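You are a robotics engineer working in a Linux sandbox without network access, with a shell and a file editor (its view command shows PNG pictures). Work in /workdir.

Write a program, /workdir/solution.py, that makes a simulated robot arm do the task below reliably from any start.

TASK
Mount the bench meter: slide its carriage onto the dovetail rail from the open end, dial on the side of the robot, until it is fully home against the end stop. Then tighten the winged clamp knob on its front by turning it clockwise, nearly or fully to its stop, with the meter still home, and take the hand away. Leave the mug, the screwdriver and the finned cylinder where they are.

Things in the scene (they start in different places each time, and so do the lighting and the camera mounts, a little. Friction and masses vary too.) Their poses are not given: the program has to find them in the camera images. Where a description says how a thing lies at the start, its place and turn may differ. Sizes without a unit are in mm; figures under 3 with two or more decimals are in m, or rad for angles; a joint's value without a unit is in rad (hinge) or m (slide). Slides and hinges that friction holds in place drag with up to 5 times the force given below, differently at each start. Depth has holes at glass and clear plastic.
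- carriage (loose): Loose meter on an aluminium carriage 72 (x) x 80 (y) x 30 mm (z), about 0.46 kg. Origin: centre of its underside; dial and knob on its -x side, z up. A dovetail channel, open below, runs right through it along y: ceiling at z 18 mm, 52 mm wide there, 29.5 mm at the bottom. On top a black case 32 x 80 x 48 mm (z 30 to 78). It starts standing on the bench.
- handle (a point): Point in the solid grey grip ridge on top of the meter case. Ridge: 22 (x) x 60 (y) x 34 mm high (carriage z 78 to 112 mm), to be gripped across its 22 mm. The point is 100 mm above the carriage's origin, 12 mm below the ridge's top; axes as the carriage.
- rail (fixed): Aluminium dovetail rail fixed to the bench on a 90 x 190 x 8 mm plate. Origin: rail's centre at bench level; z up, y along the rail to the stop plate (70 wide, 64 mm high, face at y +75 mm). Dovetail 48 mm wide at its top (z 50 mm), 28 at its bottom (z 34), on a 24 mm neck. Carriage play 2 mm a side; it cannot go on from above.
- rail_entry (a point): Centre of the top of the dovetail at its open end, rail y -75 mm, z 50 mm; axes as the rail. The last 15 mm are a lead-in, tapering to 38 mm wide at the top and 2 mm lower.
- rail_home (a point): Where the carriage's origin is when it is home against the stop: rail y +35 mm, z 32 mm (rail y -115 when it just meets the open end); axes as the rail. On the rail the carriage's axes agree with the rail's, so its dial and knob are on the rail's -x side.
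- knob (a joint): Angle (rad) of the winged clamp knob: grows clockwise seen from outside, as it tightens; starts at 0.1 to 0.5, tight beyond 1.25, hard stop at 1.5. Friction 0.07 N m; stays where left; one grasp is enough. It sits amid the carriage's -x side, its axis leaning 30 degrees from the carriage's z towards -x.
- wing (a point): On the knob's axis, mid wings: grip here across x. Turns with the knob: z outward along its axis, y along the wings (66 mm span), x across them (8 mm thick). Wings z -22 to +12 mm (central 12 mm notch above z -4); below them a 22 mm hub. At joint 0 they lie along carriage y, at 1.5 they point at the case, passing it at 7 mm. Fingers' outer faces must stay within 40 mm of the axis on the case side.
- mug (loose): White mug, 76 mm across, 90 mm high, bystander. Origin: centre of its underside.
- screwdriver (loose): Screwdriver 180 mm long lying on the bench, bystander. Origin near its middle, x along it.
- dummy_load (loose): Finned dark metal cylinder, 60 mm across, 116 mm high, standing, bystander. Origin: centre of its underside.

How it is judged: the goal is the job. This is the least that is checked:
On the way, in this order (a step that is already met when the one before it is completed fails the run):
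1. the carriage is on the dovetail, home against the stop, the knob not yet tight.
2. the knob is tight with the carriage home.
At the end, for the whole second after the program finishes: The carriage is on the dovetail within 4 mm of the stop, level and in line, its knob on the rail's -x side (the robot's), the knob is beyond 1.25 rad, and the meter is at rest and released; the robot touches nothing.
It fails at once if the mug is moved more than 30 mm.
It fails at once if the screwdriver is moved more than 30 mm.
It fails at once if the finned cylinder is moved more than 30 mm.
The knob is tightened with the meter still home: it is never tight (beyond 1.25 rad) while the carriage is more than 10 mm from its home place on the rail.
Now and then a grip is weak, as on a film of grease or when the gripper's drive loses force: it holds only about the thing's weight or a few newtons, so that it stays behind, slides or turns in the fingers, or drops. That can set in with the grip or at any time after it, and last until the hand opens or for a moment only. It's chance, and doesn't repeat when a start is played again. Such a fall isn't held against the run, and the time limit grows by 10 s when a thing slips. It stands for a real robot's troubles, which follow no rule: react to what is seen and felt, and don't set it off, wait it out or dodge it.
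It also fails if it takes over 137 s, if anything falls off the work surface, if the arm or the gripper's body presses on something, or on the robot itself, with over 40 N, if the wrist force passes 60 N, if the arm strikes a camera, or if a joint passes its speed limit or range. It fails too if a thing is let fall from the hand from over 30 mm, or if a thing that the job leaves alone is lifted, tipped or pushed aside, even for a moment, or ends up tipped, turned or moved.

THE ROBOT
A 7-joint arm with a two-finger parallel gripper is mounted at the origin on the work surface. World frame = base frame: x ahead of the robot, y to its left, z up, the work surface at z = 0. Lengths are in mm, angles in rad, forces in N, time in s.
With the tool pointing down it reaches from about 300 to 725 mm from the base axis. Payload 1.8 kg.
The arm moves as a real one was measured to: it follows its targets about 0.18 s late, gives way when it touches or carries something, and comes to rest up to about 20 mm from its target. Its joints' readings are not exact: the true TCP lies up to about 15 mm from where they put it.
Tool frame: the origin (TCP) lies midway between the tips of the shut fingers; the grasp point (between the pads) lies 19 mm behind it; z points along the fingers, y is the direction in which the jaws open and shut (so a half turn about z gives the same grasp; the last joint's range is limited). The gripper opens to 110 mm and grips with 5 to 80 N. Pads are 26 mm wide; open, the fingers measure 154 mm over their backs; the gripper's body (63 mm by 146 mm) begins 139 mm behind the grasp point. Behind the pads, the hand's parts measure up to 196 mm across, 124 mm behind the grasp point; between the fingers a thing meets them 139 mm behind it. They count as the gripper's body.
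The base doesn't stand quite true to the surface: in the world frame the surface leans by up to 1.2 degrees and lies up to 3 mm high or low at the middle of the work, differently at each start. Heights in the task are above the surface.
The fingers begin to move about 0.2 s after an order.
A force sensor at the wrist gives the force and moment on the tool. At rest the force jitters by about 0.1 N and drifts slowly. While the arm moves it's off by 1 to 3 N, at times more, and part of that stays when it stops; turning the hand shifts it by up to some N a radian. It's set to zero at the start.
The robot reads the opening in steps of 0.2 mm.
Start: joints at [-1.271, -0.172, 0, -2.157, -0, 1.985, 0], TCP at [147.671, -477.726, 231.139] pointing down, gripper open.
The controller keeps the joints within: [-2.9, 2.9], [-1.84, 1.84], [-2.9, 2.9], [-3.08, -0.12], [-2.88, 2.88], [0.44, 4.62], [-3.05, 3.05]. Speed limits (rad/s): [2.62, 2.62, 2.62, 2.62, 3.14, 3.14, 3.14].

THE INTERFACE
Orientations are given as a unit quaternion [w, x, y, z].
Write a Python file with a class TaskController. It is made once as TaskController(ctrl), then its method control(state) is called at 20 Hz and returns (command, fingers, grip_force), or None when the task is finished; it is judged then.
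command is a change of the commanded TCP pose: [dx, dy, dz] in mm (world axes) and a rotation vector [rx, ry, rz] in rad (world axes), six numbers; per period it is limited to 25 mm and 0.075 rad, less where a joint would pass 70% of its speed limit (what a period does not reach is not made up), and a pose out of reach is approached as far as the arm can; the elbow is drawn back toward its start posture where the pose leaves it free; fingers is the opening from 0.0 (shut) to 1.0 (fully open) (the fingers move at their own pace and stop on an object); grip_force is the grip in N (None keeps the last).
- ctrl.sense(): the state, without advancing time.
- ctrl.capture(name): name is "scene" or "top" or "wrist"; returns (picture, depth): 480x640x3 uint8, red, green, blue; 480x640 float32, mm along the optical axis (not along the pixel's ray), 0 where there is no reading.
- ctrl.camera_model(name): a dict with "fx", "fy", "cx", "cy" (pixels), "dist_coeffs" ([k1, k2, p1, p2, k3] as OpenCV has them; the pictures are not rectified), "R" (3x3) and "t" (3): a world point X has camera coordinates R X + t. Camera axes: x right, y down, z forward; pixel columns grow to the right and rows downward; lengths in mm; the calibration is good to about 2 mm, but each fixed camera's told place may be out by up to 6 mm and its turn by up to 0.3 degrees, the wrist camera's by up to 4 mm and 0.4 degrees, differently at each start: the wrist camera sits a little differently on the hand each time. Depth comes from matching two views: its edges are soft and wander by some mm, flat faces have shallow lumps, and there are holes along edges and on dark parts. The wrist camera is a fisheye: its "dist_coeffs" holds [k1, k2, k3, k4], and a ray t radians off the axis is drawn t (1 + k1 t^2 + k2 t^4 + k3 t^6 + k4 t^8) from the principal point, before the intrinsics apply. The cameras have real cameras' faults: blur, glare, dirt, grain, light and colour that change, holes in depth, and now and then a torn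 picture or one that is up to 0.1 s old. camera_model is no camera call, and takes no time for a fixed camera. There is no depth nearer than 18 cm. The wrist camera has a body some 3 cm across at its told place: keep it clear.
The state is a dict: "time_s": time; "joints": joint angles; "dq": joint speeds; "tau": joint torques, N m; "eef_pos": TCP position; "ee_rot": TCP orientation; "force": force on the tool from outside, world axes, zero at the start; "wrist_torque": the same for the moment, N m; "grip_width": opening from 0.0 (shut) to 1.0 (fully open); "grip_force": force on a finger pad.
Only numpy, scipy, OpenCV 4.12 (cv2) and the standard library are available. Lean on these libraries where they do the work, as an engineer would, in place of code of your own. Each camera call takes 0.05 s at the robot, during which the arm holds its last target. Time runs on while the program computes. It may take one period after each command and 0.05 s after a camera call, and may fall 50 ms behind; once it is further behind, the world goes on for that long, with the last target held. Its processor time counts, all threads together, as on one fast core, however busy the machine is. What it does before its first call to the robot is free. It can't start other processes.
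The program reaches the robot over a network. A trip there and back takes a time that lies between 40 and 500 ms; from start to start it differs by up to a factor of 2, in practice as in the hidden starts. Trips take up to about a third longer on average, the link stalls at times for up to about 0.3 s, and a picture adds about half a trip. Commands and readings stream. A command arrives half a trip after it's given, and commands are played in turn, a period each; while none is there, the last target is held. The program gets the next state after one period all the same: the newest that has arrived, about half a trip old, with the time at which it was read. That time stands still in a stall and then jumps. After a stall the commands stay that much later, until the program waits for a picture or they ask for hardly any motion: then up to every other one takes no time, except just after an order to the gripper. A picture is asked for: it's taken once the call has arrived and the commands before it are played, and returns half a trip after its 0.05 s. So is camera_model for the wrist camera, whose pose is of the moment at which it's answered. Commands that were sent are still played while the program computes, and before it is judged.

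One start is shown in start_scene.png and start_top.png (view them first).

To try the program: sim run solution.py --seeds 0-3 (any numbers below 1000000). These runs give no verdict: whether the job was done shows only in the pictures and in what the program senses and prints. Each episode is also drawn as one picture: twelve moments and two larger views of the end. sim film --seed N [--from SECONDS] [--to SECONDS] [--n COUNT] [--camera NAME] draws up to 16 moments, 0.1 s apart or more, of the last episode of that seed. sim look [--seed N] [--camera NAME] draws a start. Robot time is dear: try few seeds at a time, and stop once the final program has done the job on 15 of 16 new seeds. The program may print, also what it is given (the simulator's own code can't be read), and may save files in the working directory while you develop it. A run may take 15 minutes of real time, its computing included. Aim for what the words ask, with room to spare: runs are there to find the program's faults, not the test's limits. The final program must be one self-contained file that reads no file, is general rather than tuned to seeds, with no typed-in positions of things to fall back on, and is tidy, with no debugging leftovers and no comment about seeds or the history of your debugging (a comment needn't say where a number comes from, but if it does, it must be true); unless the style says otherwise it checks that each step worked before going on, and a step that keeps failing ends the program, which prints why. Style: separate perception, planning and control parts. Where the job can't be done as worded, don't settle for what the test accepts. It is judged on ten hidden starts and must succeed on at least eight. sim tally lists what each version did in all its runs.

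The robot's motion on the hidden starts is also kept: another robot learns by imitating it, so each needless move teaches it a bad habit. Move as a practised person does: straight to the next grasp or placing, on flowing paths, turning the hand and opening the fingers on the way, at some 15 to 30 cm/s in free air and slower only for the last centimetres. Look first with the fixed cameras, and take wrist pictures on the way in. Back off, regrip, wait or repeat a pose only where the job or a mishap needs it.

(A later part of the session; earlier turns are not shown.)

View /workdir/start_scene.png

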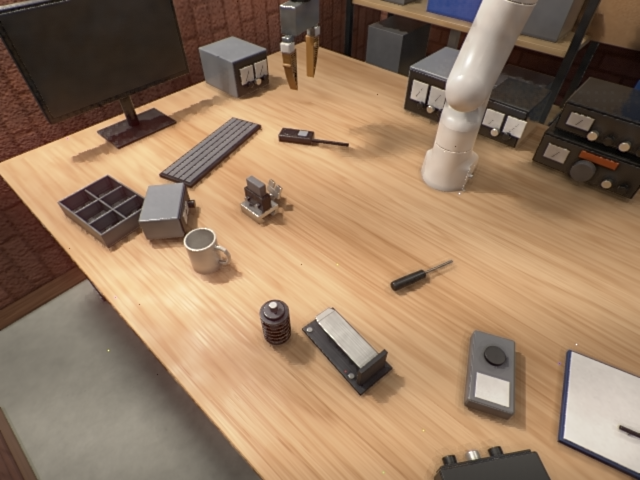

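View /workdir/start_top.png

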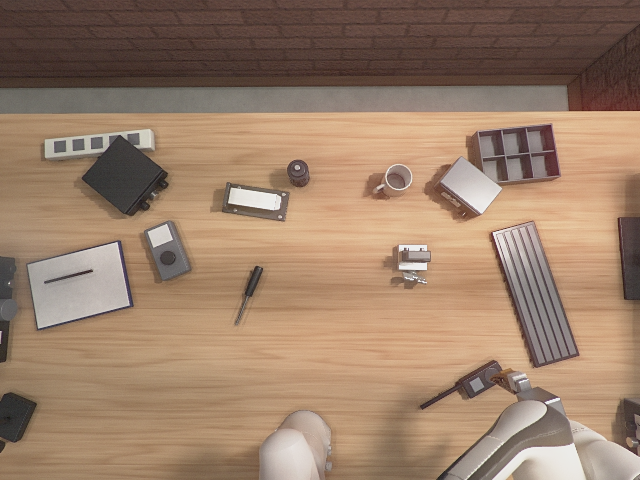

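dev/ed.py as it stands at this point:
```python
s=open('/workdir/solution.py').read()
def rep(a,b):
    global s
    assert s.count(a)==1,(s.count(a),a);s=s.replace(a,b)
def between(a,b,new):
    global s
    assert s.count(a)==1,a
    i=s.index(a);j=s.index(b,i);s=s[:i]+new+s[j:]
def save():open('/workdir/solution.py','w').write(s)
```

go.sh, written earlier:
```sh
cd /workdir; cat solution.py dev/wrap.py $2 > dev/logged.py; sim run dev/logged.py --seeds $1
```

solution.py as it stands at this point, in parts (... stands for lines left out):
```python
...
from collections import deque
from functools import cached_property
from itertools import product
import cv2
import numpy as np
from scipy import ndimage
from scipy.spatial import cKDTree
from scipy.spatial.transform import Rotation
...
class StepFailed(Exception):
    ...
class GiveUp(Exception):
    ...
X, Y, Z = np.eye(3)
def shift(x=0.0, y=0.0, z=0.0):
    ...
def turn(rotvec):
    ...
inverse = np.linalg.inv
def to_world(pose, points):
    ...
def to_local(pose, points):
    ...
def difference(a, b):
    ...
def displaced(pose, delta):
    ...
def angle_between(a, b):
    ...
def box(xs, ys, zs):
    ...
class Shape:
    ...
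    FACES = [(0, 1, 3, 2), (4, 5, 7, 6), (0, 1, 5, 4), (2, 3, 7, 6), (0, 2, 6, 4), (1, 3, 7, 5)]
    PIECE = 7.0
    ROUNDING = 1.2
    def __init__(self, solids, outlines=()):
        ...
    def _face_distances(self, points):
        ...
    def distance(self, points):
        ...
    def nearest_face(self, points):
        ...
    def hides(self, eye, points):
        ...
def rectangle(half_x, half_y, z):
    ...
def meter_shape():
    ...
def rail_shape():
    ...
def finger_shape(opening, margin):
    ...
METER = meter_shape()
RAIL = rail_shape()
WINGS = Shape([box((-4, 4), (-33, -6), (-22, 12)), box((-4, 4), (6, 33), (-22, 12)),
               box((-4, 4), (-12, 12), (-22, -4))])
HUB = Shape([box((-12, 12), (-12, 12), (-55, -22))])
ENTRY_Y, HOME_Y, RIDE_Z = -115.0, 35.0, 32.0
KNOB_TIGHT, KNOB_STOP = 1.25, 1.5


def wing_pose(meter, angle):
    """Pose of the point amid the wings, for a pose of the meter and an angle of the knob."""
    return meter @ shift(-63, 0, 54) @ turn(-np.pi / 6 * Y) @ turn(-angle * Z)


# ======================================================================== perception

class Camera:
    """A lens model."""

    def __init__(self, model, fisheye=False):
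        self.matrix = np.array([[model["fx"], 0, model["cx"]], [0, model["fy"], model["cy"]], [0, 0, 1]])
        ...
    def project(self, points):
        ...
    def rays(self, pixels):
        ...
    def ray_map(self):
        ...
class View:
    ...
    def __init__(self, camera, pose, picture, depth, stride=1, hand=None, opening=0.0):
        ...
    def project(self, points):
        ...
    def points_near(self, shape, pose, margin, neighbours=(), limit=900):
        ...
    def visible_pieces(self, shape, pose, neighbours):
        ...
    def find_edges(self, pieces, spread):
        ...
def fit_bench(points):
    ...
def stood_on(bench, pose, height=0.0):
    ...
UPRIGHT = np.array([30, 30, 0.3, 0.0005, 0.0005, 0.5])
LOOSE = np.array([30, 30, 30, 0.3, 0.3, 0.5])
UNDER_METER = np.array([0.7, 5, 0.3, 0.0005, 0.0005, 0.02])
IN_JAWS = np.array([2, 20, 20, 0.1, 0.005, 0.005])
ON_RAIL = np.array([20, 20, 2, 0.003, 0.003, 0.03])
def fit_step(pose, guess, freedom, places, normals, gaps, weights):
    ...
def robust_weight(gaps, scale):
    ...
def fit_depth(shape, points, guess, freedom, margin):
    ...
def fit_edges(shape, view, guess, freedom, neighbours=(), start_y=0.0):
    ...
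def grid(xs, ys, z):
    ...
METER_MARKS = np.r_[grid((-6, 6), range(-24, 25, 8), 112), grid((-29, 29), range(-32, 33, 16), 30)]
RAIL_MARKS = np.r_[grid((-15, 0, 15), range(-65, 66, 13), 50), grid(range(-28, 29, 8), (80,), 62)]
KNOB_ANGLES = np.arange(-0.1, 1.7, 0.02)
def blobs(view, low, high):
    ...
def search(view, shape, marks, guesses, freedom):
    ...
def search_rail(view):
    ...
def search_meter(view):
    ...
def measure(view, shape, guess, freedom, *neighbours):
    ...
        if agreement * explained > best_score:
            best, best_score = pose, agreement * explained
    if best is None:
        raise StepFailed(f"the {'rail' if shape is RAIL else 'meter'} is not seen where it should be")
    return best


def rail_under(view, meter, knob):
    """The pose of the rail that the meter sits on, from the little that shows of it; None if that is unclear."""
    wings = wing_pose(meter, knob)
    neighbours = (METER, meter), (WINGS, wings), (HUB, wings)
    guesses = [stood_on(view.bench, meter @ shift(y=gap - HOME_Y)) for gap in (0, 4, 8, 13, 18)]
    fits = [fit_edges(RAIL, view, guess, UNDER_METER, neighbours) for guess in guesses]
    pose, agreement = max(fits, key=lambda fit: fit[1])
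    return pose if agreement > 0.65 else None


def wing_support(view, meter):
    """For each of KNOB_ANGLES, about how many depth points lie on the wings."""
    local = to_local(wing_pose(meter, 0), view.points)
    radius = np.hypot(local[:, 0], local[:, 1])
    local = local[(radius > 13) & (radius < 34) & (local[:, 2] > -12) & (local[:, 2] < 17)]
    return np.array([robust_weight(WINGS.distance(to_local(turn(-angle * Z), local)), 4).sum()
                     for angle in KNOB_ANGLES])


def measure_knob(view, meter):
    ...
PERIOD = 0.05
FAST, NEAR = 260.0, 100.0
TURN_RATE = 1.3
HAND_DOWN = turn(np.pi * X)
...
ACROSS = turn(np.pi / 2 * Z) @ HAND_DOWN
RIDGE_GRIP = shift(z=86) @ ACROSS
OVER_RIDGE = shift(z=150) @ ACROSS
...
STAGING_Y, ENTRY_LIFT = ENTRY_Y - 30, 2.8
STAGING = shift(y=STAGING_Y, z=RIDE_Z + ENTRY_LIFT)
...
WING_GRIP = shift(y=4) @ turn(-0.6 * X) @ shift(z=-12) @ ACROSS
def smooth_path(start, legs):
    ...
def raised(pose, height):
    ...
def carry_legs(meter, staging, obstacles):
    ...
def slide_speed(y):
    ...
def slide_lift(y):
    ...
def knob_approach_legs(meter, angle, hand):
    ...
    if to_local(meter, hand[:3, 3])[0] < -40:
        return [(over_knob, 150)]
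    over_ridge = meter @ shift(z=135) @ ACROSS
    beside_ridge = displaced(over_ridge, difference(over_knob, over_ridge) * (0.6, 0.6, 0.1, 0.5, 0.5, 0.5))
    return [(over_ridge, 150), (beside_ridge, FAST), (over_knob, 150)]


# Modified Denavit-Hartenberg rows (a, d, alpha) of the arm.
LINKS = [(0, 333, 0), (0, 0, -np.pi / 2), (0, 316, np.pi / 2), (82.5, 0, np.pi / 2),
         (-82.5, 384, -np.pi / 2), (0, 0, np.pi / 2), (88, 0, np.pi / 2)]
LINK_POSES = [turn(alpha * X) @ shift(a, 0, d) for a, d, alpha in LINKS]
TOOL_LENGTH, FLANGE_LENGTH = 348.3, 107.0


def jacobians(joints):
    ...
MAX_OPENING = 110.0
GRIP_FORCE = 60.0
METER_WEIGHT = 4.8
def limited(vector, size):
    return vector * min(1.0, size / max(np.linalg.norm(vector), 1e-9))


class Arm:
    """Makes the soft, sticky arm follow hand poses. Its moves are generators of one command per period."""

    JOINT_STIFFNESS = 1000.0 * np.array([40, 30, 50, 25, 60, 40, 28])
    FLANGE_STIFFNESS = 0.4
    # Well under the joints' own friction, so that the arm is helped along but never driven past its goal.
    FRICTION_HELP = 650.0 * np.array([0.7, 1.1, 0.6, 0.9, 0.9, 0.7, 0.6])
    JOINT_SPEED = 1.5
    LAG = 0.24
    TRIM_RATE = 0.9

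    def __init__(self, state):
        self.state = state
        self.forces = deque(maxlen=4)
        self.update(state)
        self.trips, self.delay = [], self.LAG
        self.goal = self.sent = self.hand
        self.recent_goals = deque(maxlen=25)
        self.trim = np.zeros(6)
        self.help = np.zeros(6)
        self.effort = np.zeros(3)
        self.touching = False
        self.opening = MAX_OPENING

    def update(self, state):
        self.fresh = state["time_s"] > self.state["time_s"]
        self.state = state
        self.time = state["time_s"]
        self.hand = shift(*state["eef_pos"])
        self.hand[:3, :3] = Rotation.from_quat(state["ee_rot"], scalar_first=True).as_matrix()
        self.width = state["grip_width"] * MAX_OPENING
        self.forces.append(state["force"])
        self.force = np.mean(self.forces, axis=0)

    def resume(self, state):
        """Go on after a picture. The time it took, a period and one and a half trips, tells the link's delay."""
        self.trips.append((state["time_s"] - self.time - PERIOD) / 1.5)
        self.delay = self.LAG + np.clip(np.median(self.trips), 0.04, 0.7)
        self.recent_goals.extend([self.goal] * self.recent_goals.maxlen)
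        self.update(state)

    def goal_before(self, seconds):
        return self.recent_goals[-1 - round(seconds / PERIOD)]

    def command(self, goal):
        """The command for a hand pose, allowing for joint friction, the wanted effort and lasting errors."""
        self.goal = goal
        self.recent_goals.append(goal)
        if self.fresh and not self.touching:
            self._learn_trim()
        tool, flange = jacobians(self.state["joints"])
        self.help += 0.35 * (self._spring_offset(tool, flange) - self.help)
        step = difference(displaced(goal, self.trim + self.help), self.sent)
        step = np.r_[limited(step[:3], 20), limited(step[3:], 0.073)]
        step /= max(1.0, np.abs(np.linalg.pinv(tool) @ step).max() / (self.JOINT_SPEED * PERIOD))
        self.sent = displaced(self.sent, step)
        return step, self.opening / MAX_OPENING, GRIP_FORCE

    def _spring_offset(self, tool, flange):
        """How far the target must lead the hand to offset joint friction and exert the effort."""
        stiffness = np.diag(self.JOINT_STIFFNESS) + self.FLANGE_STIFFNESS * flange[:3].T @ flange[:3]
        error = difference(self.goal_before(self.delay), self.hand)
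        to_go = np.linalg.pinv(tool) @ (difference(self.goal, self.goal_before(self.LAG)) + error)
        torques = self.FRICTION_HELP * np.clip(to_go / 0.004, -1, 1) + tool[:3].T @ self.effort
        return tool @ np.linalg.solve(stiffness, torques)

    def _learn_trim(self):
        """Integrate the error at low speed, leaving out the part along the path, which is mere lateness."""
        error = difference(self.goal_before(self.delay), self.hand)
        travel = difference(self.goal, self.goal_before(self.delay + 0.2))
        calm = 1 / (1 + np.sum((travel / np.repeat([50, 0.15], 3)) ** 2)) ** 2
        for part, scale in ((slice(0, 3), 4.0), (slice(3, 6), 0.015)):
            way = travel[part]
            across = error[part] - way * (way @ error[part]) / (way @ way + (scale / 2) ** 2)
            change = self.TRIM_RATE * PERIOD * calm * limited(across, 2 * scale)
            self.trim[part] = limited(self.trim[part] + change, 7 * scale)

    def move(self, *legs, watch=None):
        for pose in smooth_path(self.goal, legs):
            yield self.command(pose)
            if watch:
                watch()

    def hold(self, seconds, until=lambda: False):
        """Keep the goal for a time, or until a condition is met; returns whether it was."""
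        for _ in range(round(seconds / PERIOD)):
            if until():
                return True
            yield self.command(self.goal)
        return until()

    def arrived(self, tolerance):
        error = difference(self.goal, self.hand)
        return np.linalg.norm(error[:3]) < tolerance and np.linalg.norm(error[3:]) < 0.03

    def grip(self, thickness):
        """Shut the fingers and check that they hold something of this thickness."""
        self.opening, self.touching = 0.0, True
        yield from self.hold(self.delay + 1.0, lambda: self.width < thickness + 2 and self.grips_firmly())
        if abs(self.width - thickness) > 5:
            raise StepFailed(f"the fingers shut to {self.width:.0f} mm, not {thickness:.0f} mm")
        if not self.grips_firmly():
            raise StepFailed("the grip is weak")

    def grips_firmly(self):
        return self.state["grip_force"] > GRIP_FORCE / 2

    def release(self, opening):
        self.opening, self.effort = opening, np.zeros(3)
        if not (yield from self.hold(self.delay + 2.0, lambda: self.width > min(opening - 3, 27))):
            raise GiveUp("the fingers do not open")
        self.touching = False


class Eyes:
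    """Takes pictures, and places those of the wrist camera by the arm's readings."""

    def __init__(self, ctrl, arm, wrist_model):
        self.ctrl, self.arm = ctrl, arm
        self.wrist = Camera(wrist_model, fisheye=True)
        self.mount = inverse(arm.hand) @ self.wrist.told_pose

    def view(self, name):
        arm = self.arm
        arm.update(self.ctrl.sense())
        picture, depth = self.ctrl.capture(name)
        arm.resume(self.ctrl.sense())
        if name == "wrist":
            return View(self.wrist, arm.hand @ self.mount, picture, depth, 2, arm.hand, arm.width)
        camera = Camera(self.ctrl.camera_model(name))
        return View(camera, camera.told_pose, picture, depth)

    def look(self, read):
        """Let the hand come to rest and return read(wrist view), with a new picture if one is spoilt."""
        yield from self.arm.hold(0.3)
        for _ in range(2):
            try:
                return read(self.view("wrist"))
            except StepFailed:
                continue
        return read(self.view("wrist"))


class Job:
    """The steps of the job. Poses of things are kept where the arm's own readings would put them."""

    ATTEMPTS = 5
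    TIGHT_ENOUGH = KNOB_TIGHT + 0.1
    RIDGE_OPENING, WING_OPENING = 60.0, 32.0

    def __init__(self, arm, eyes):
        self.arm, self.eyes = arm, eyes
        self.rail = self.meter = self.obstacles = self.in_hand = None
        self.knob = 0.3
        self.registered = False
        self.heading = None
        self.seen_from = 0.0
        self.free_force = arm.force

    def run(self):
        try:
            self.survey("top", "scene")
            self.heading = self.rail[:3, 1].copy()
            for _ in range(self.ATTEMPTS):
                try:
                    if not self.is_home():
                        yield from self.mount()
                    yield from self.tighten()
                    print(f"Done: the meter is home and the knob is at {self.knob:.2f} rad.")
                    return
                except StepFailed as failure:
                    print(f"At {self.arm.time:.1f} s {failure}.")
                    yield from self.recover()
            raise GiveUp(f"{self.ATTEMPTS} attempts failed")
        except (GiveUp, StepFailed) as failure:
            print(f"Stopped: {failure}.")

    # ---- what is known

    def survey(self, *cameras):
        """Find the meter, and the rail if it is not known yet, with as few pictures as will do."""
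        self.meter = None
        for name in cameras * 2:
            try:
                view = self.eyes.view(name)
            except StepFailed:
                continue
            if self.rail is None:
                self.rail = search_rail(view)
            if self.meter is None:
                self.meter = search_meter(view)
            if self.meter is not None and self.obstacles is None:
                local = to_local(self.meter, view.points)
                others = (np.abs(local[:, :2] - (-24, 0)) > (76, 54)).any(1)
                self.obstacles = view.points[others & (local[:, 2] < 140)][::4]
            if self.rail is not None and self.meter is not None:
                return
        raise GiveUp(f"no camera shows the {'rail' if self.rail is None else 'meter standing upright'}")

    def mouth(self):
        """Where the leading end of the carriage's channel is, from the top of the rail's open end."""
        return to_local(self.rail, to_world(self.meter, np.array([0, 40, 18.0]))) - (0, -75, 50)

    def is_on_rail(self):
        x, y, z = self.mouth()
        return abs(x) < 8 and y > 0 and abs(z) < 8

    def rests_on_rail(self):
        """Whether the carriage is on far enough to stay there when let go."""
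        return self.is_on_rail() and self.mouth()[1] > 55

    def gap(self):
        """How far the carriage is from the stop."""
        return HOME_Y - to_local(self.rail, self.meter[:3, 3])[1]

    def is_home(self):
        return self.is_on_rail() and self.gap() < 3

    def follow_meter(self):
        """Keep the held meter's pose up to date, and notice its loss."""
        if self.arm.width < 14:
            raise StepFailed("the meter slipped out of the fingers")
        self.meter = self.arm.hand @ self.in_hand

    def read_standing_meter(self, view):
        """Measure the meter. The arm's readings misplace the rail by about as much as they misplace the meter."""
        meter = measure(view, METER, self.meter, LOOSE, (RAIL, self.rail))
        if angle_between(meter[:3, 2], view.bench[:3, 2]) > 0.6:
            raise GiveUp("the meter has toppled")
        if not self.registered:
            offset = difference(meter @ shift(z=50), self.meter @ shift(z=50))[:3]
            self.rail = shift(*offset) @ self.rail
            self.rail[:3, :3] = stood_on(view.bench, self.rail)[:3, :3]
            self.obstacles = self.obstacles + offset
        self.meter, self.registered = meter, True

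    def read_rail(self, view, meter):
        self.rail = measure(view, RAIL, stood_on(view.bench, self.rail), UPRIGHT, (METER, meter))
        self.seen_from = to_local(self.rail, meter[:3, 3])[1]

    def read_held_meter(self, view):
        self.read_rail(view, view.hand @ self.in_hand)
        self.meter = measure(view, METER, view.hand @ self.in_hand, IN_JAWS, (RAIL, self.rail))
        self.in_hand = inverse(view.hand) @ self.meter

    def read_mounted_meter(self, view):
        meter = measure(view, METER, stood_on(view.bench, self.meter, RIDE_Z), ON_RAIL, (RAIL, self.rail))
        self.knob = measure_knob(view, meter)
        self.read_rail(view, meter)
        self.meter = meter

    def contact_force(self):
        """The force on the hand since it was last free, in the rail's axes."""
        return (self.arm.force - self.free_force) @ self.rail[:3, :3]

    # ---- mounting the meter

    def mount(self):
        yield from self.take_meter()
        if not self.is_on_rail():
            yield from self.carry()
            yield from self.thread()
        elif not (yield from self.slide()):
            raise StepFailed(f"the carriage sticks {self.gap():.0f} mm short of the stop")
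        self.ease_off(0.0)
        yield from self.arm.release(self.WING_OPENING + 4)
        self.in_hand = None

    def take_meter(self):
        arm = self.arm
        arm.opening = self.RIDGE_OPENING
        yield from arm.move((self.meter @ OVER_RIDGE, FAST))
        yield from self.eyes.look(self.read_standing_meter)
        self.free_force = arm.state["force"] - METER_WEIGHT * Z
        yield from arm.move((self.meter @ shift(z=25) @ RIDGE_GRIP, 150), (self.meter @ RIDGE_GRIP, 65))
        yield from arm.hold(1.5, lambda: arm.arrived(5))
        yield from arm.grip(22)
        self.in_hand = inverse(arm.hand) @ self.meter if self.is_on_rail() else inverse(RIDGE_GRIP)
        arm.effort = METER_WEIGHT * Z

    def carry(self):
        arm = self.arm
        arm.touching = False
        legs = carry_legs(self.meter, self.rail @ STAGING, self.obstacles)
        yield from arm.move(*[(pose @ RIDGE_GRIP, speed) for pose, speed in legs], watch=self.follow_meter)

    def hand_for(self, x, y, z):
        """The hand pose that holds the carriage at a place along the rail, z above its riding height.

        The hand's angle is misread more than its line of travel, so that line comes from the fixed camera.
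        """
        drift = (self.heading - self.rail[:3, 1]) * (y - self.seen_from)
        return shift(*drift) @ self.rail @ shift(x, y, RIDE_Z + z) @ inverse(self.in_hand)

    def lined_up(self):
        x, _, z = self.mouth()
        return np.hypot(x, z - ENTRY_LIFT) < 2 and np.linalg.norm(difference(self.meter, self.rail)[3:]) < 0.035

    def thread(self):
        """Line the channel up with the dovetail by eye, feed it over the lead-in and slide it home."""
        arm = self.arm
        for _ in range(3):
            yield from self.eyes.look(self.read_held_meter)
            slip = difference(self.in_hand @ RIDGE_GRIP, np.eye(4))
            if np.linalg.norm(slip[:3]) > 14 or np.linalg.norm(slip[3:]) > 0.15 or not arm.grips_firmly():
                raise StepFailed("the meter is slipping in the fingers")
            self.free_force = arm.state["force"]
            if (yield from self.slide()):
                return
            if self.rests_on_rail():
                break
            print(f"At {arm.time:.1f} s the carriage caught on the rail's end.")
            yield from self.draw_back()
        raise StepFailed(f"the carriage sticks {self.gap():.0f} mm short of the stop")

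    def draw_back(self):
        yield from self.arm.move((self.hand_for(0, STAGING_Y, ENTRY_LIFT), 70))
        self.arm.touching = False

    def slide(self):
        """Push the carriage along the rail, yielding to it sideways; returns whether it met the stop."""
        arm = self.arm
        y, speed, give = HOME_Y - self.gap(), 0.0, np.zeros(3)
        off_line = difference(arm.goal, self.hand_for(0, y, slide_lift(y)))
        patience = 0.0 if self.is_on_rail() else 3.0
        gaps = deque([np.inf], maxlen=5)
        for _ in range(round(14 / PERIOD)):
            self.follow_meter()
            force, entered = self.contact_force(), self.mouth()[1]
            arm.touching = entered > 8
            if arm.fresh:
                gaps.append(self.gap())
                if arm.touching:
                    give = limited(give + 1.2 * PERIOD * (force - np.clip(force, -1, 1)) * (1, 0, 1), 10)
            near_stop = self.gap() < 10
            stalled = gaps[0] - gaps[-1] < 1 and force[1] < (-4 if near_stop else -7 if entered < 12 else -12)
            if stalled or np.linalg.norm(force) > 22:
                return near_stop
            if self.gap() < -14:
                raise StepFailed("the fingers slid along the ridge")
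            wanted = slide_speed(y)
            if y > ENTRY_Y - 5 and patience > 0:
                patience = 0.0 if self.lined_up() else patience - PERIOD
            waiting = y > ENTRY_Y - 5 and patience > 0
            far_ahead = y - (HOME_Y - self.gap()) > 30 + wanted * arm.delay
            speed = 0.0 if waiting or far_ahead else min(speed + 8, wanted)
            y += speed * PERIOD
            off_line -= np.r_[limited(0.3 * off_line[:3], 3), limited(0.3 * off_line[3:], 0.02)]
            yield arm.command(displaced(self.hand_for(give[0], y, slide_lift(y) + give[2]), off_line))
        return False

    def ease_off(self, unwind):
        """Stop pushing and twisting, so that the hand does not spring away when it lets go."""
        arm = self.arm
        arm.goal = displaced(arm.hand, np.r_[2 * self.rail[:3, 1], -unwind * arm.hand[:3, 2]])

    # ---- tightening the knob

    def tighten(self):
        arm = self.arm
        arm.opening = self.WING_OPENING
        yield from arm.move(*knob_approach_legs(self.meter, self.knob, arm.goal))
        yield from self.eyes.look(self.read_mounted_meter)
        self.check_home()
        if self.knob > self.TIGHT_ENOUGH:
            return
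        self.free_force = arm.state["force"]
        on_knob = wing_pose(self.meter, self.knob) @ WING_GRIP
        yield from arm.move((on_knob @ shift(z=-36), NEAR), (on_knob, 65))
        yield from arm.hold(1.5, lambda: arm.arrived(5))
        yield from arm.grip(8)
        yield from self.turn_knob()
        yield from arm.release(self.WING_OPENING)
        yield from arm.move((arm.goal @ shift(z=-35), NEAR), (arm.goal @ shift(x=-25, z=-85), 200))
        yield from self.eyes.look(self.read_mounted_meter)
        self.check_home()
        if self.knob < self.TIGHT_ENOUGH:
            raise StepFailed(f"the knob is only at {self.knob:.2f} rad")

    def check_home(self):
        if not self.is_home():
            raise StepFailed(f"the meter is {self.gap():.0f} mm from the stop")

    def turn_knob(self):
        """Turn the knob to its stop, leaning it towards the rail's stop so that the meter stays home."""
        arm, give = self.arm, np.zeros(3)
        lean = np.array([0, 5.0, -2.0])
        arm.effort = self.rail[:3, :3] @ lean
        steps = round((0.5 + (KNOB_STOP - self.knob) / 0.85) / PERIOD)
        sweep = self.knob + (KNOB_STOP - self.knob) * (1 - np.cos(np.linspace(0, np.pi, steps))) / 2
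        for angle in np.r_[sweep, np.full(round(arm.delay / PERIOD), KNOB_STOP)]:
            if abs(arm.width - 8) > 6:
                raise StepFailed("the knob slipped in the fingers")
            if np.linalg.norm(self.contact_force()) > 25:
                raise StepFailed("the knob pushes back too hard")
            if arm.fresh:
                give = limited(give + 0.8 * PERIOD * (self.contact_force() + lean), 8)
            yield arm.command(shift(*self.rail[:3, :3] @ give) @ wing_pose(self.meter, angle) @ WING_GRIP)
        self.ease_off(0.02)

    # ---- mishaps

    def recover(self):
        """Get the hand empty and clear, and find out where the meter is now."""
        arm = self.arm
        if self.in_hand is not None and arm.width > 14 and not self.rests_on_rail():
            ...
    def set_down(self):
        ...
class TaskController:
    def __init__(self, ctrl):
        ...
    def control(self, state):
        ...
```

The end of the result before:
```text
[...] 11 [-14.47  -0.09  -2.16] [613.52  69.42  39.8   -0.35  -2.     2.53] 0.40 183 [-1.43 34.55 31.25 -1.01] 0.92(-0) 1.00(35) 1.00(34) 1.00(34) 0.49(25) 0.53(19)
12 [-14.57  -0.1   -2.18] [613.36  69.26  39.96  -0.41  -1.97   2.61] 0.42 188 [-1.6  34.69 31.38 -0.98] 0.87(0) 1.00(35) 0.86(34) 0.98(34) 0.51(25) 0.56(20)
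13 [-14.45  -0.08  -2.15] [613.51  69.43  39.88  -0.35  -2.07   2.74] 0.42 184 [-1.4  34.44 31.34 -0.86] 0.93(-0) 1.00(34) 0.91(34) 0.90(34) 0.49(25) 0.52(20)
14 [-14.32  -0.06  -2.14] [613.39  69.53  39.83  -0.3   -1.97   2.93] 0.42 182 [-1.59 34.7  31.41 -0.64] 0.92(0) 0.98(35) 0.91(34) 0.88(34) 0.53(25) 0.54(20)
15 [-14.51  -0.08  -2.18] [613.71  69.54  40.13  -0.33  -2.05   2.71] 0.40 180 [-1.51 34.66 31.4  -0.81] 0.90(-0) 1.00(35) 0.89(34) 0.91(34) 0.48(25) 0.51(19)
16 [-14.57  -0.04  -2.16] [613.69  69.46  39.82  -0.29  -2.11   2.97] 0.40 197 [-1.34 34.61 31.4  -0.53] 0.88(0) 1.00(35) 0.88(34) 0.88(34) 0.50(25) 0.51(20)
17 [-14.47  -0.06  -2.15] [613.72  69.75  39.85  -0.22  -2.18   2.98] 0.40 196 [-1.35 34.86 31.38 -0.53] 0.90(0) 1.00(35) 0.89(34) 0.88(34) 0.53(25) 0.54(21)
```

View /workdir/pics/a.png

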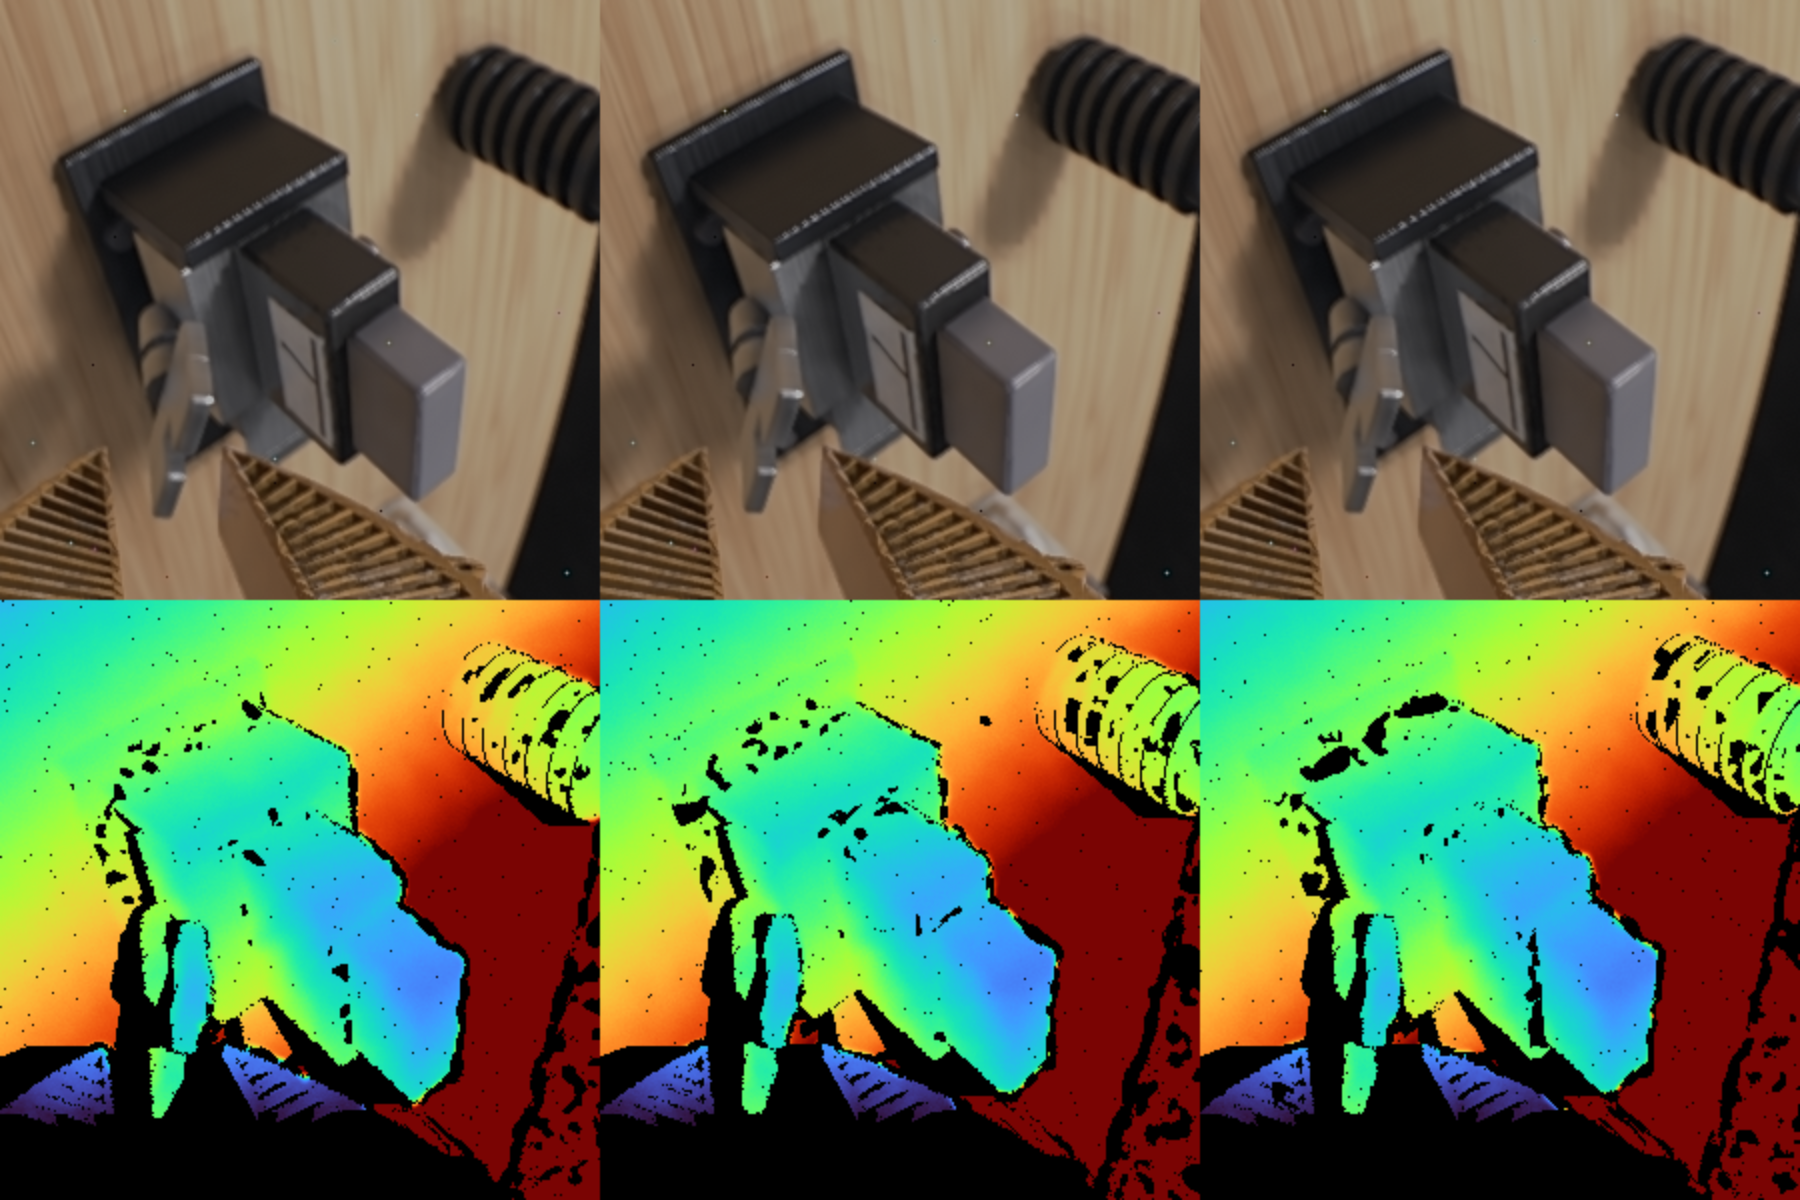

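```bash
cd /workdir; python3 - <<'E'
import sys;sys.path.insert(0,'dev')
from ed import *
between("    def read_standing_meter","    def contact_force",'''    def read_standing_meter(self, view):
        """Measure the meter. The arm's readings misplace the rail by about as much as they misplace the meter."""
        meter = measure(view, METER, self.meter, LOOSE, (RAIL, self.rail))
        if angle_between(meter[:3, 2], view.bench[:3, 2]) > 0.6:
            raise StepFailed("the meter does not stand upright")
        if self.offset is None:
            self.offset = difference(meter @ shift(z=50), self.meter @ shift(z=50))[:3]
            self.rail = shift(*self.offset) @ self.rail
            self.rail[:3, :3] = stood_on(view.bench, self.rail)[:3, :3]
            self.obstacles = self.obstacles + self.offset
        self.meter = meter

    def read_held_meter(self, view):
        meter = view.hand @ self.in_hand
        rail = measure(view, RAIL, stood_on(view.bench, self.rail), UPRIGHT, (METER, meter))
        self.meter = measure(view, METER, meter, IN_JAWS, (RAIL, rail), *knob_parts(meter, self.knob))
        self.rail, self.seen_from = rail, STAGING_Y
        self.in_hand = inverse(view.hand) @ self.meter

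    def read_mounted_meter(self, view):
        meter = stood_on(view.bench, self.meter, RIDE_Z)
        rail = meter @ shift(y=-HOME_Y, z=-RIDE_Z)
        meter = measure(view, METER, meter, ON_RAIL, (RAIL, rail), *knob_parts(meter, self.knob))
        self.knob = measure_knob(view, meter)
        self.rail, self.seen_from = rail_under(view, meter, self.knob), HOME_Y
        self.meter = meter

''')
between("def rail_under","def wing_support",'''def rail_under(view, meter, knob):
    """The pose of the rail that the meter sits on, from the little that shows of it."""
    neighbours = (METER, meter), *knob_parts(meter, knob)
    guesses = [stood_on(view.bench, meter @ shift(y=gap - HOME_Y)) for gap in (0, 5, 11, 18)]
    fits = [fit_edges(RAIL, view, guess, UNDER_METER, neighbours) for guess in guesses]
    pose, agreement = max(fits, key=lambda fit: fit[1])
    if agreement < 0.6:
        raise StepFailed("the rail's stop is not seen beside the meter")
    return pose


''')
rep("# ======================================================================== perception",'''def knob_parts(meter, angle):
    wings = wing_pose(meter, angle)
    return (WINGS, wings), (HUB, wings)


# ======================================================================== perception''')
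rep("        self.registered = False\n        self.heading = None\n        self.seen_from = 0.0\n","""        self.offset = None          # from the fixed cameras' world to that of the arm's readings
        self.heading = None         # the rail's direction according to the fixed cameras
        self.seen_from = STAGING_Y  # how far along the rail the hand was when it last measured it
""")
rep("abs(x) < 8 and y > 0 and abs(z) < 8","abs(x) < 13 and y > 0 and abs(z) < 13")
rep('''                self.meter = search_meter(view)
''','''                self.meter = search_meter(view)
                if self.meter is not None and self.offset is not None and name != "wrist":
                    self.meter = shift(*self.offset) @ self.meter
''')
rep("        self.ease_off(0.02)\n","        self.knob = KNOB_STOP\n        self.ease_off(0.02)\n")
save()
E
bash dev/go.sh 3;python3 dev/show.py 72452 16 50 3
```

View /workdir/pics/a.png

```text
seed 3: ran (25.72 s, 0.38 s of it while the program computed)
  peaks (forces smoothed over 0.04 s; joint_speed as a share of its limit): {'wrist_N': 9.53, 'joint_speed': 0.41}
  printed:
    log 72452
     4.0 stan rel [-123.  -216.4   -8.8    0.7   -0.   -27.6] knob 0.3 m0.90 
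     8.4 held rel [   0.9 -140.7   37.8   -1.    -0.2   -0.4] knob 0.3 r1.00 r0.91 r0.93 r0.92 r0.87 m0.98 grip [ 3.4  0.8 -2.6 -0.1 -1.1  0. ] rail [610.7  19.3   2.9]
     17.0 moun rel [-0.9 34.7 31.1 -0.1  0.1 -0.7] knob 0.38 m0.88 r0.97 r0.92 r0.62 r0.49 
     24.2 moun rel [ 0.5 34.3 32.   0.1  0.1 -3. ] knob 1.44 m0.94 r0.93 r0.92 r0.75 r0.76 
    Done: the meter is home and the knob is at 1.44 rad.
seed 3 drawn, picture: /workdir/pics/film_9_3.png
1 run
delay 0.5733333333333333 [0.55, 0.55, 0.55, 0.55, 0.56]
16.02 tighten/move       e  21.7  -6.3  32.8   9.3  10.4   9.0 |m   3.4  40.7  37.0  -0.4  -0.0   0.2 |F   0.1  -0.4   5.6 |-0.04 32.1 0
16.18 tighten/look/hold  e  13.3  -3.1  23.5   6.5   6.7   6.3 |m   3.4  40.7  37.0  -0.4  -0.0   0.2 |F  -0.5  -0.1   5.1 |-0.04 32.1 0
16.32 tighten/look/hold  e   4.1  -0.2  13.7   3.8   3.3   3.7 |m   3.4  40.7  37.0  -0.4  -0.0   0.2 |F   0.4  -0.3   5.7 |-0.03 32.1 0
17.02 tighten/move       e  -6.0  -0.2  -1.1   0.7   0.7   0.4 |m  -0.9  34.7  31.1  -0.1   0.1  -0.7 |F  -1.1   0.3  -0.7 |-0.04 32.1 0
17.23 tighten/move       e  -8.2   1.2   1.5  -0.1   0.8   1.5 |m  -0.9  34.7  31.1  -0.1   0.1  -0.7 |F  -0.1   0.1  -0.1 |-0.03 32.1 0
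17.38 tighten/move       e -14.7   4.5   8.5  -2.1   1.0   4.1 |m  -0.9  34.7  31.1  -0.1   0.1  -0.7 |F  -0.2   0.0  -0.2 |-0.04 32.1 0
17.53 tighten/move       e -19.4   9.2  16.9  -3.0   1.1   5.3 |m  -0.9  34.7  31.1  -0.1   0.1  -0.7 |F  -0.3   0.0  -0.0 |-0.04 32.1 0
17.68 tighten/move       e -21.2  13.6  25.0  -3.0   0.9   5.1 |m  -0.9  34.7  31.1  -0.1   0.1  -0.7 |F  -0.4   0.2   0.0 |-0.04 32.1 0
17.83 tighten/move       e -19.2  14.1  32.5  -2.5   0.3   3.5 |m  -0.9  34.7  31.1  -0.1   0.1  -0.7 |F  -0.6   0.8   0.1 |-0.05 32.1 0
17.98 tighten/move       e -14.1  12.5  32.2  -1.1  -0.0   1.4 |m  -0.9  34.7  31.1  -0.1   0.1  -0.7 |F  -0.6   0.3   0.1 |-0.03 32.1 0
18.13 tighten/move       e  -8.6   8.6  24.3  -0.3   0.0   0.5 |m  -0.9  34.7  31.1  -0.1   0.1  -0.7 |F   0.0  -0.4   0.4 |-0.04 32.1 0
18.28 tighten/hold       e  -7.3   5.0  13.9   0.2   0.4  -0.0 |m  -0.9  34.7  31.1  -0.1   0.1  -0.7 |F   0.3  -0.3   0.1 |-0.04 32.1 0
18.43 tighten/hold       e  -5.7   1.2   5.7   0.3   0.5  -0.2 |m  -0.9  34.7  31.1  -0.1   0.1  -0.7 |F  -0.2   0.4   0.2 |-0.04 32.1 0
18.58 tighten/grip/hold  e  -4.3  -1.9   0.9   0.3   0.6  -0.2 |m  -0.9  34.7  31.1  -0.1   0.1  -0.7 |F  -0.1   0.1  -0.2 |-0.05 32.1 0
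18.73 tighten/grip/hold  e  -3.7  -2.0  -0.1   0.3   0.6  -0.2 |m  -0.9  34.7  31.1  -0.1   0.1  -0.7 |F  -0.1  -0.1  -0.4 |-0.03 32.1 0
18.88 tighten/grip/hold  e  -3.5   0.3   0.4   0.3   0.5  -0.0 |m  -0.9  34.7  31.1  -0.1   0.1  -0.7 |F  -0.1   0.1  -0.1 |-0.03 32.1 0
19.03 tighten/grip/hold  e  -3.4   1.6   0.7   0.2   0.5   0.1 |m  -0.9  34.7  31.1  -0.1   0.1  -0.7 |F  -0.3   0.2   0.1 |-0.03 32.1 0
19.18 tighten/grip/hold  e  -3.3   1.6   0.8   0.2   0.4   0.1 |m  -0.9  34.7  31.1  -0.1   0.1  -0.7 |F  -0.4   0.0   0.0 |-0.04 17.9 0
19.33 tighten/turn_knob  e  -3.1   1.3   0.5   0.0   0.4   0.3 |m  -0.9  34.7  31.1  -0.1   0.1  -0.7 |F  -0.1  -0.7  -0.9 |-0.02 5.5 60
19.48 tighten/turn_knob  e  -2.8   0.6   0.9  -1.0   0.4   1.9 |m  -0.9  34.7  31.1  -0.1   0.1  -0.7 |F  -1.0   0.3  -0.0 |-0.02 5.5 60
19.63 tighten/turn_knob  e  -2.5  -0.4   1.4  -3.2   0.3   5.4 |m  -0.9  34.7  31.1  -0.1   0.1  -0.7 |F  -0.7   0.7  -0.5 |-0.03 5.5 60
19.78 tighten/turn_knob  e  -1.9  -0.4   1.7  -6.3   0.2  10.5 |m  -0.9  34.7  31.1  -0.1   0.1  -0.7 |F  -0.7  -0.2  -0.1 |0.04 5.5 60
19.93 tighten/turn_knob  e  -1.3  -0.3   2.0 -10.1  -0.1  16.5 |m  -0.9  34.7  31.1  -0.1   0.1  -0.7 |F  -0.9  -2.7   0.3 |-0.07 5.5 60
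20.08 tighten/turn_knob  e  -1.2  -0.1   2.1 -13.2  -0.3  21.5 |m  -0.9  34.7  31.1  -0.1   0.1  -0.7 |F  -1.0  -3.1   1.4 |-0.16 5.5 60
20.23 tighten/turn_knob  e  -1.0  -0.8   2.2 -15.4  -0.5  25.1 |m  -0.9  34.7  31.1  -0.1   0.1  -0.7 |F  -0.6  -4.3   1.6 |-0.14 5.5 60
20.38 tighten/turn_knob  e  -1.0  -1.6   2.3 -16.5  -0.5  26.9 |m  -0.9  34.7  31.1  -0.1   0.1  -0.7 |F  -0.4  -4.7   1.6 |-0.12 5.5 60
20.53 tighten/turn_knob  e  -0.9  -2.7   2.3 -16.5  -0.6  26.8 |m  -0.9  34.7  31.1  -0.1   0.1  -0.7 |F   0.0  -5.5   2.0 |-0.09 5.5 60
20.68 tighten/turn_knob  e  -1.0  -3.8   2.2 -15.3  -0.6  24.9 |m  -0.9  34.7  31.1  -0.1   0.1  -0.7 |F  -0.2  -5.5   2.4 |-0.10 5.5 60
20.83 tighten/turn_knob  e  -1.1  -4.8   1.9 -13.0  -0.7  21.1 |m  -0.9  34.7  31.1  -0.1   0.1  -0.7 |F  -1.0  -6.0   2.8 |-0.06 5.5 60
20.98 tighten/turn_knob  e  -1.4  -5.6   1.5  -9.9  -0.6  15.9 |m  -0.9  34.7  31.1  -0.1   0.1  -0.7 |F  -0.3  -5.6   3.2 |-0.07 5.5 60
21.13 tighten/turn_knob  e  -1.7  -6.1   1.2  -6.4  -0.5  10.0 |m  -0.9  34.7  31.1  -0.1   0.1  -0.7 |F  -0.4  -5.4   2.6 |-0.06 5.5 60
21.28 tighten/turn_knob  e  -1.9  -6.5   0.8  -3.7  -0.4   5.3 |m  -0.9  34.7  31.1  -0.1   0.1  -0.7 |F  -0.6  -5.3   3.5 |-0.09 5.5 60
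21.43 tighten/turn_knob  e  -1.8  -6.7   0.4  -1.9  -0.2   2.2 |m  -0.9  34.7  31.1  -0.1   0.1  -0.7 |F  -2.5  -5.5   5.3 |-0.11 5.5 60
21.58 tighten/turn_knob  e  -1.5  -6.7  -0.1  -1.3  -0.2   1.0 |m  -0.9  34.7  31.1  -0.1   0.1  -0.7 |F  -2.9  -5.6   6.1 |-0.11 5.5 60
21.73 ghten/release/hold e   0.1  -2.0   0.0  -0.0  -0.1  -1.3 |m  -0.9  34.7  31.1  -0.1   0.1  -0.7 |F  -2.4  -5.9   5.4 |-0.13 5.5 60
21.88 ghten/release/hold e   0.1  -2.0   0.0  -0.0  -0.1  -1.3 |m  -0.9  34.7  31.1  -0.1   0.1  -0.7 |F  -1.9  -5.9   4.6 |-0.13 5.5 60
22.03 ghten/release/hold e   0.0  -2.0   0.0  -0.0  -0.1  -1.3 |m  -0.9  34.7  31.1  -0.1   0.1  -0.7 |F  -1.5  -6.0   4.0 |-0.10 5.5 60
22.18 ghten/release/hold e   0.2  -2.3   0.1  -0.2  -0.1  -1.0 |m  -0.9  34.7  31.1  -0.1   0.1  -0.7 |F  -1.2  -4.6   2.7 |0.01 7.0 6
22.33 tighten/move       e  -0.4   2.2  -0.5  -0.2  -0.1  -0.5 |m  -0.9  34.7  31.1  -0.1   0.1  -0.7 |F  -0.3  -0.2   0.2 |-0.01 30.4 0
22.48 tighten/move       e  -0.8   3.5  -6.6  -0.1  -0.1  -0.4 |m  -0.9  34.7  31.1  -0.1   0.1  -0.7 |F  -0.7   0.6   0.1 |-0.02 31.9 0
22.63 tighten/move       e  -1.1   1.8 -20.0  -0.1  -0.1  -0.5 |m  -0.9  34.7  31.1  -0.1   0.1  -0.7 |F  -0.2   0.1   0.1 |-0.01 32.1 0
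22.78 tighten/move       e   1.5   0.2 -37.9  -0.1  -0.1  -0.5 |m  -0.9  34.7  31.1  -0.1   0.1  -0.7 |F  -0.1   0.1   0.1 |-0.01 32.1 0
22.93 tighten/move       e  10.9  -0.8 -61.6  -0.1  -0.1  -0.6 |m  -0.9  34.7  31.1  -0.1   0.1  -0.7 |F  -0.1   0.2  -0.1 |-0.01 32.1 0
23.08 tighten/move       e  21.2  -0.9 -75.6  -0.1  -0.3  -0.6 |m  -0.9  34.7  31.1  -0.1   0.1  -0.7 |F  -0.1   0.2  -0.6 |-0.00 32.1 0
23.23 tighten/move       e  24.0  -0.1 -66.8  -0.1  -0.3  -0.7 |m  -0.9  34.7  31.1  -0.1   0.1  -0.7 |F   0.1   0.3  -0.4 |-0.02 32.1 0
23.38 tighten/look/hold  e  20.8   1.4 -46.5  -0.0  -0.2  -0.5 |m  -0.9  34.7  31.1  -0.1   0.1  -0.7 |F   0.9   0.1  -0.4 |-0.01 32.1 0
23.53 tighten/look/hold  e  11.9   2.8 -21.9   0.1  -0.1  -0.3 |m  -0.9  34.7  31.1  -0.1   0.1  -0.7 |F   0.7   0.4  -0.3 |-0.00 32.1 0
```

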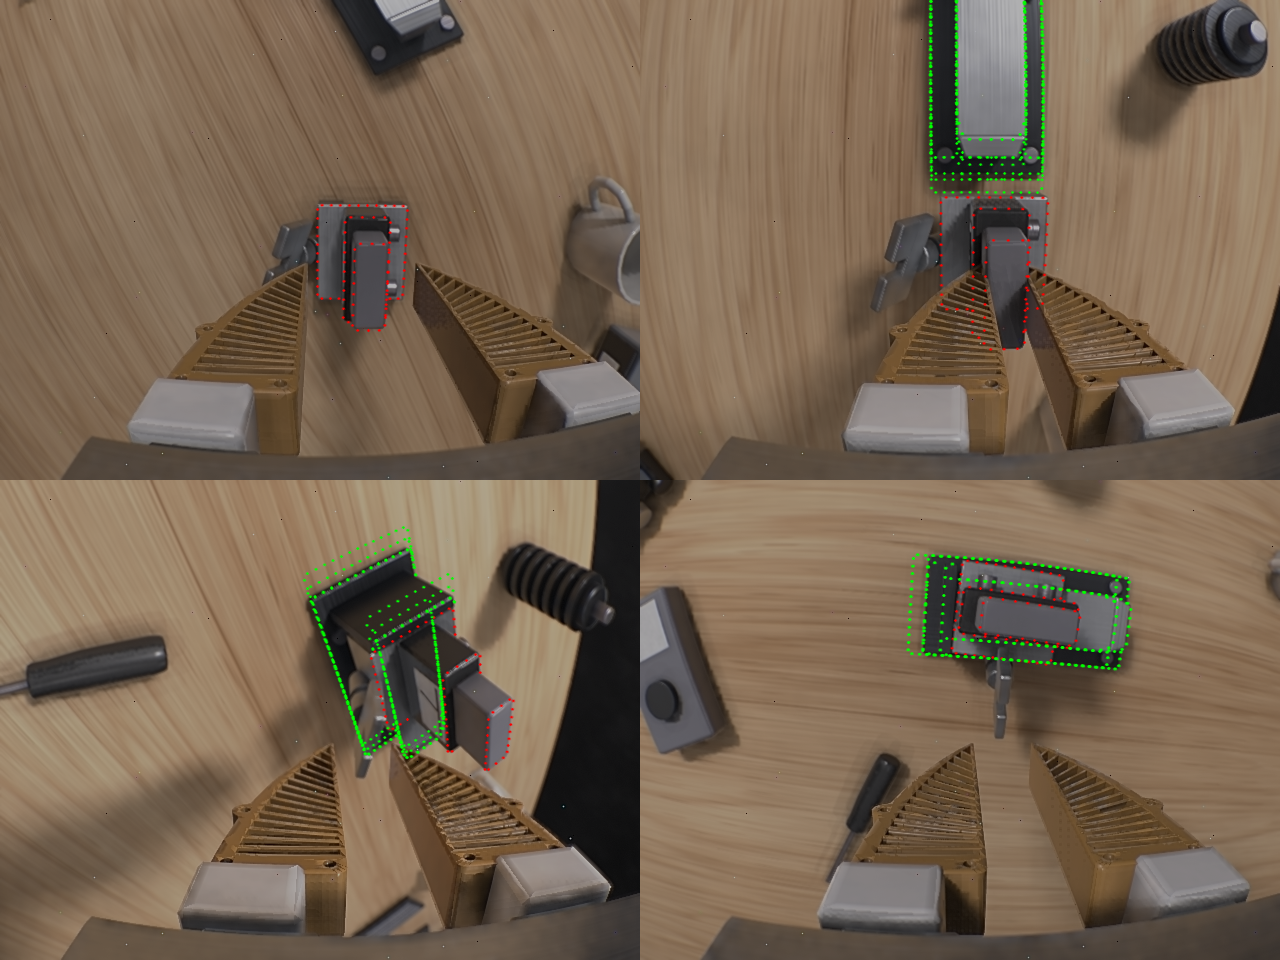

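```bash
cd /workdir; python3 - <<'E'
import sys;sys.path.insert(0,'dev')
from ed import *
between("    def turn_knob","    # ---- mishaps",'''    def turn_knob(self):
        """Turn the knob to its stop, pressing the carriage lightly against the rail's stop and flank."""
        arm, give = self.arm, np.zeros(3)
        press = np.array([5.5, 4.0, -3.0])
        arm.effort = self.rail[:3, :3] @ press
        for angle in knob_sweep(self.knob):
            if abs(arm.width - 8) > 6:
                raise StepFailed("the knob slipped in the fingers")
            if np.linalg.norm(self.contact_force()) > 25:
                raise StepFailed("the knob pushes back too hard")
            if arm.fresh:
                give = limited(give + PERIOD * (self.contact_force() + press), 8)
            yield arm.command(shift(*self.rail[:3, :3] @ give) @ wing_pose(self.meter, angle) @ WING_GRIP)
        self.knob = angle
        arm.effort = arm.effort / 2
        yield from arm.hold(0.15)

''')
rep("# Modified Den",'''def knob_sweep(start):
    """The hand's angle about the knob's axis, one per period.

    Tightening skews the carriage within its play, so the turn ends with a slight turn back that straightens it.
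    """
    def eased(a, b, seconds):
        return a + (b - a) * (1 - np.cos(np.linspace(0, np.pi, round(seconds / PERIOD)))) / 2

    farthest = KNOB_STOP + 0.02
    return np.r_[eased(start, farthest, 0.5 + (farthest - start) / 0.85), eased(farthest, KNOB_STOP - 0.055, 0.4)]


# Modified Den''')
between("    def ease_off","    # ---- tightening","")
rep("        self.ease_off(0.0)\n","        # Ease the push, so that the hand does not spring forward as it lets go.\n        self.arm.goal = shift(*2 * self.rail[:3, 1]) @ self.arm.hand\n")
save()
E
bash dev/go.sh 0-3
```

```text
seed 0: ran (26.77 s, 0.35 s of it while the program computed)
  peaks (forces smoothed over 0.04 s; joint_speed as a share of its limit): {'wrist_N': 14.13, 'joint_speed': 0.44}
  printed:
    log 66841
     4.9 stan rel [ -39.7 -198.8   -6.3   -0.1    0.1   55.6] knob 0.3 m0.99 
     9.3 held rel [   4.2 -146.3   41.2   -1.5   -1.2   -0.4] knob 0.3 r0.98 r0.91 r0.91 r0.92 r0.82 m0.98 grip [ 2.1  1.6 -2.2 -0.1 -1.2  0. ] rail [646.2  89.  -16.6]
     18.0 moun rel [ 0.2 33.8 31.  -0.2  0.1 -0.5] knob 0.34 m0.81 r0.85 r0.84 r0.55 r0.40 
     25.2 moun rel [ 1.9 35.4 31.8 -0.   0.  -0.4] knob 1.46 m1.00 r0.95 r0.93 r0.71 r0.70 
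    Done: the meter is home and the knob is at 1.46 rad.
seed 1: ran (41.57 s, 0.43 s of it while the program computed)
  peaks (forces smoothed over 0.04 s; joint_speed as a share of its limit): {'wrist_N': 12.49, 'joint_speed': 0.37}
  printed:
    log 79308
     4.0 stan rel [-218.9 -474.2  -22.8   -0.1    0.1  -35.3] knob 0.3 m0.97 
    At 6.9 s the meter slipped out of the fingers.
     11.4 stan rel [-213.4 -480.4  -22.4   -0.4    0.3  -34.7] knob 0.3 m0.93 
    At 14.3 s the meter slipped out of the fingers.
     18.1 stan rel [-207.8 -484.2  -22.2    0.1   -0.3  -34. ] knob 0.3 m0.98 
     23.8 held rel [  -9.9 -142.6   45.5    0.2   -0.1    0.5] knob 0.3 r0.99 r0.93 r0.92 r0.93 r0.83 m0.87 grip [ 2.3 -1.8 -1.4 -0.4  0.1 -0.1] rail [624.2 191.3  15.3]
     33.0 moun rel [-0.  34.2 32.  -0.  -0.1 -0.5] knob 0.32 m0.87 r0.78 r0.80 r0.75 r0.58 
     40.1 moun rel [ 2.1 35.6 32.2 -0.1 -0.1 -0.2] knob 1.48 m0.98 r0.99 r0.99 r0.77 r0.78 
    Done: the meter is home and the knob is at 1.48 rad.
seed 2: ran (25.08 s, 0.36 s of it while the program computed)
  peaks (forces smoothed over 0.04 s; joint_speed as a share of its limit): {'wrist_N': 12.53, 'joint_speed': 0.39}
  printed:
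    log 34078
     3.9 stan rel [ 111.4 -153.5   -5.2   -0.3   -1.2  -15.6] knob 0.3 m0.88 
     8.1 held rel [   2.7 -150.4   42.7   -0.    -0.3   -0.9] knob 0.3 r0.95 r0.93 r0.89 r0.93 r0.89 m0.98 grip [ 2.2  1.8 -2.5 -0.2  0.9  0. ] rail [479.7 -13.  -13.7]
     16.6 moun rel [ 0.6 33.9 31.3 -0.   0.  -0.4] knob 0.22 m0.93 r0.98 r0.86 r0.80 r0.48 
     23.6 moun rel [ 2.1 36.9 32.5 -0.1  0.  -0.1] knob 1.48 m0.99 r0.94 r0.92 r0.74 r0.73 
    Done: the meter is home and the knob is at 1.48 rad.
seed 3: ran (25.77 s, 0.38 s of it while the program computed)
  peaks (forces smoothed over 0.04 s; joint_speed as a share of its limit): {'wrist_N': 13.49, 'joint_speed': 0.41}
  printed:
    log 72452
     4.0 stan rel [-123.  -216.4   -8.8    0.7   -0.   -27.6] knob 0.3 m0.90 
     8.4 held rel [   0.9 -140.7   37.8   -1.    -0.2   -0.4] knob 0.3 r1.00 r0.91 r0.93 r0.92 r0.87 m0.98 grip [ 3.4  0.8 -2.6 -0.1 -1.1  0. ] rail [610.7  19.3   2.9]
     17.0 moun rel [-0.9 34.7 31.1 -0.1  0.1 -0.7] knob 0.38 m0.88 r0.97 r0.92 r0.62 r0.49 
     24.2 moun rel [ 2.4 35.4 32.  -0.   0.2 -0.2] knob 1.46 m0.95 r0.90 r0.89 r0.69 r0.68 
    Done: the meter is home and the knob is at 1.46 rad.
seed 0 drawn, picture: /workdir/pics/film_13_0.png
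seed 1 drawn, picture: /workdir/pics/film_13_1.png
seed 2 drawn, picture: /workdir/pics/film_13_2.png
seed 3 drawn, picture: /workdir/pics/film_13_3.png
4 run
```

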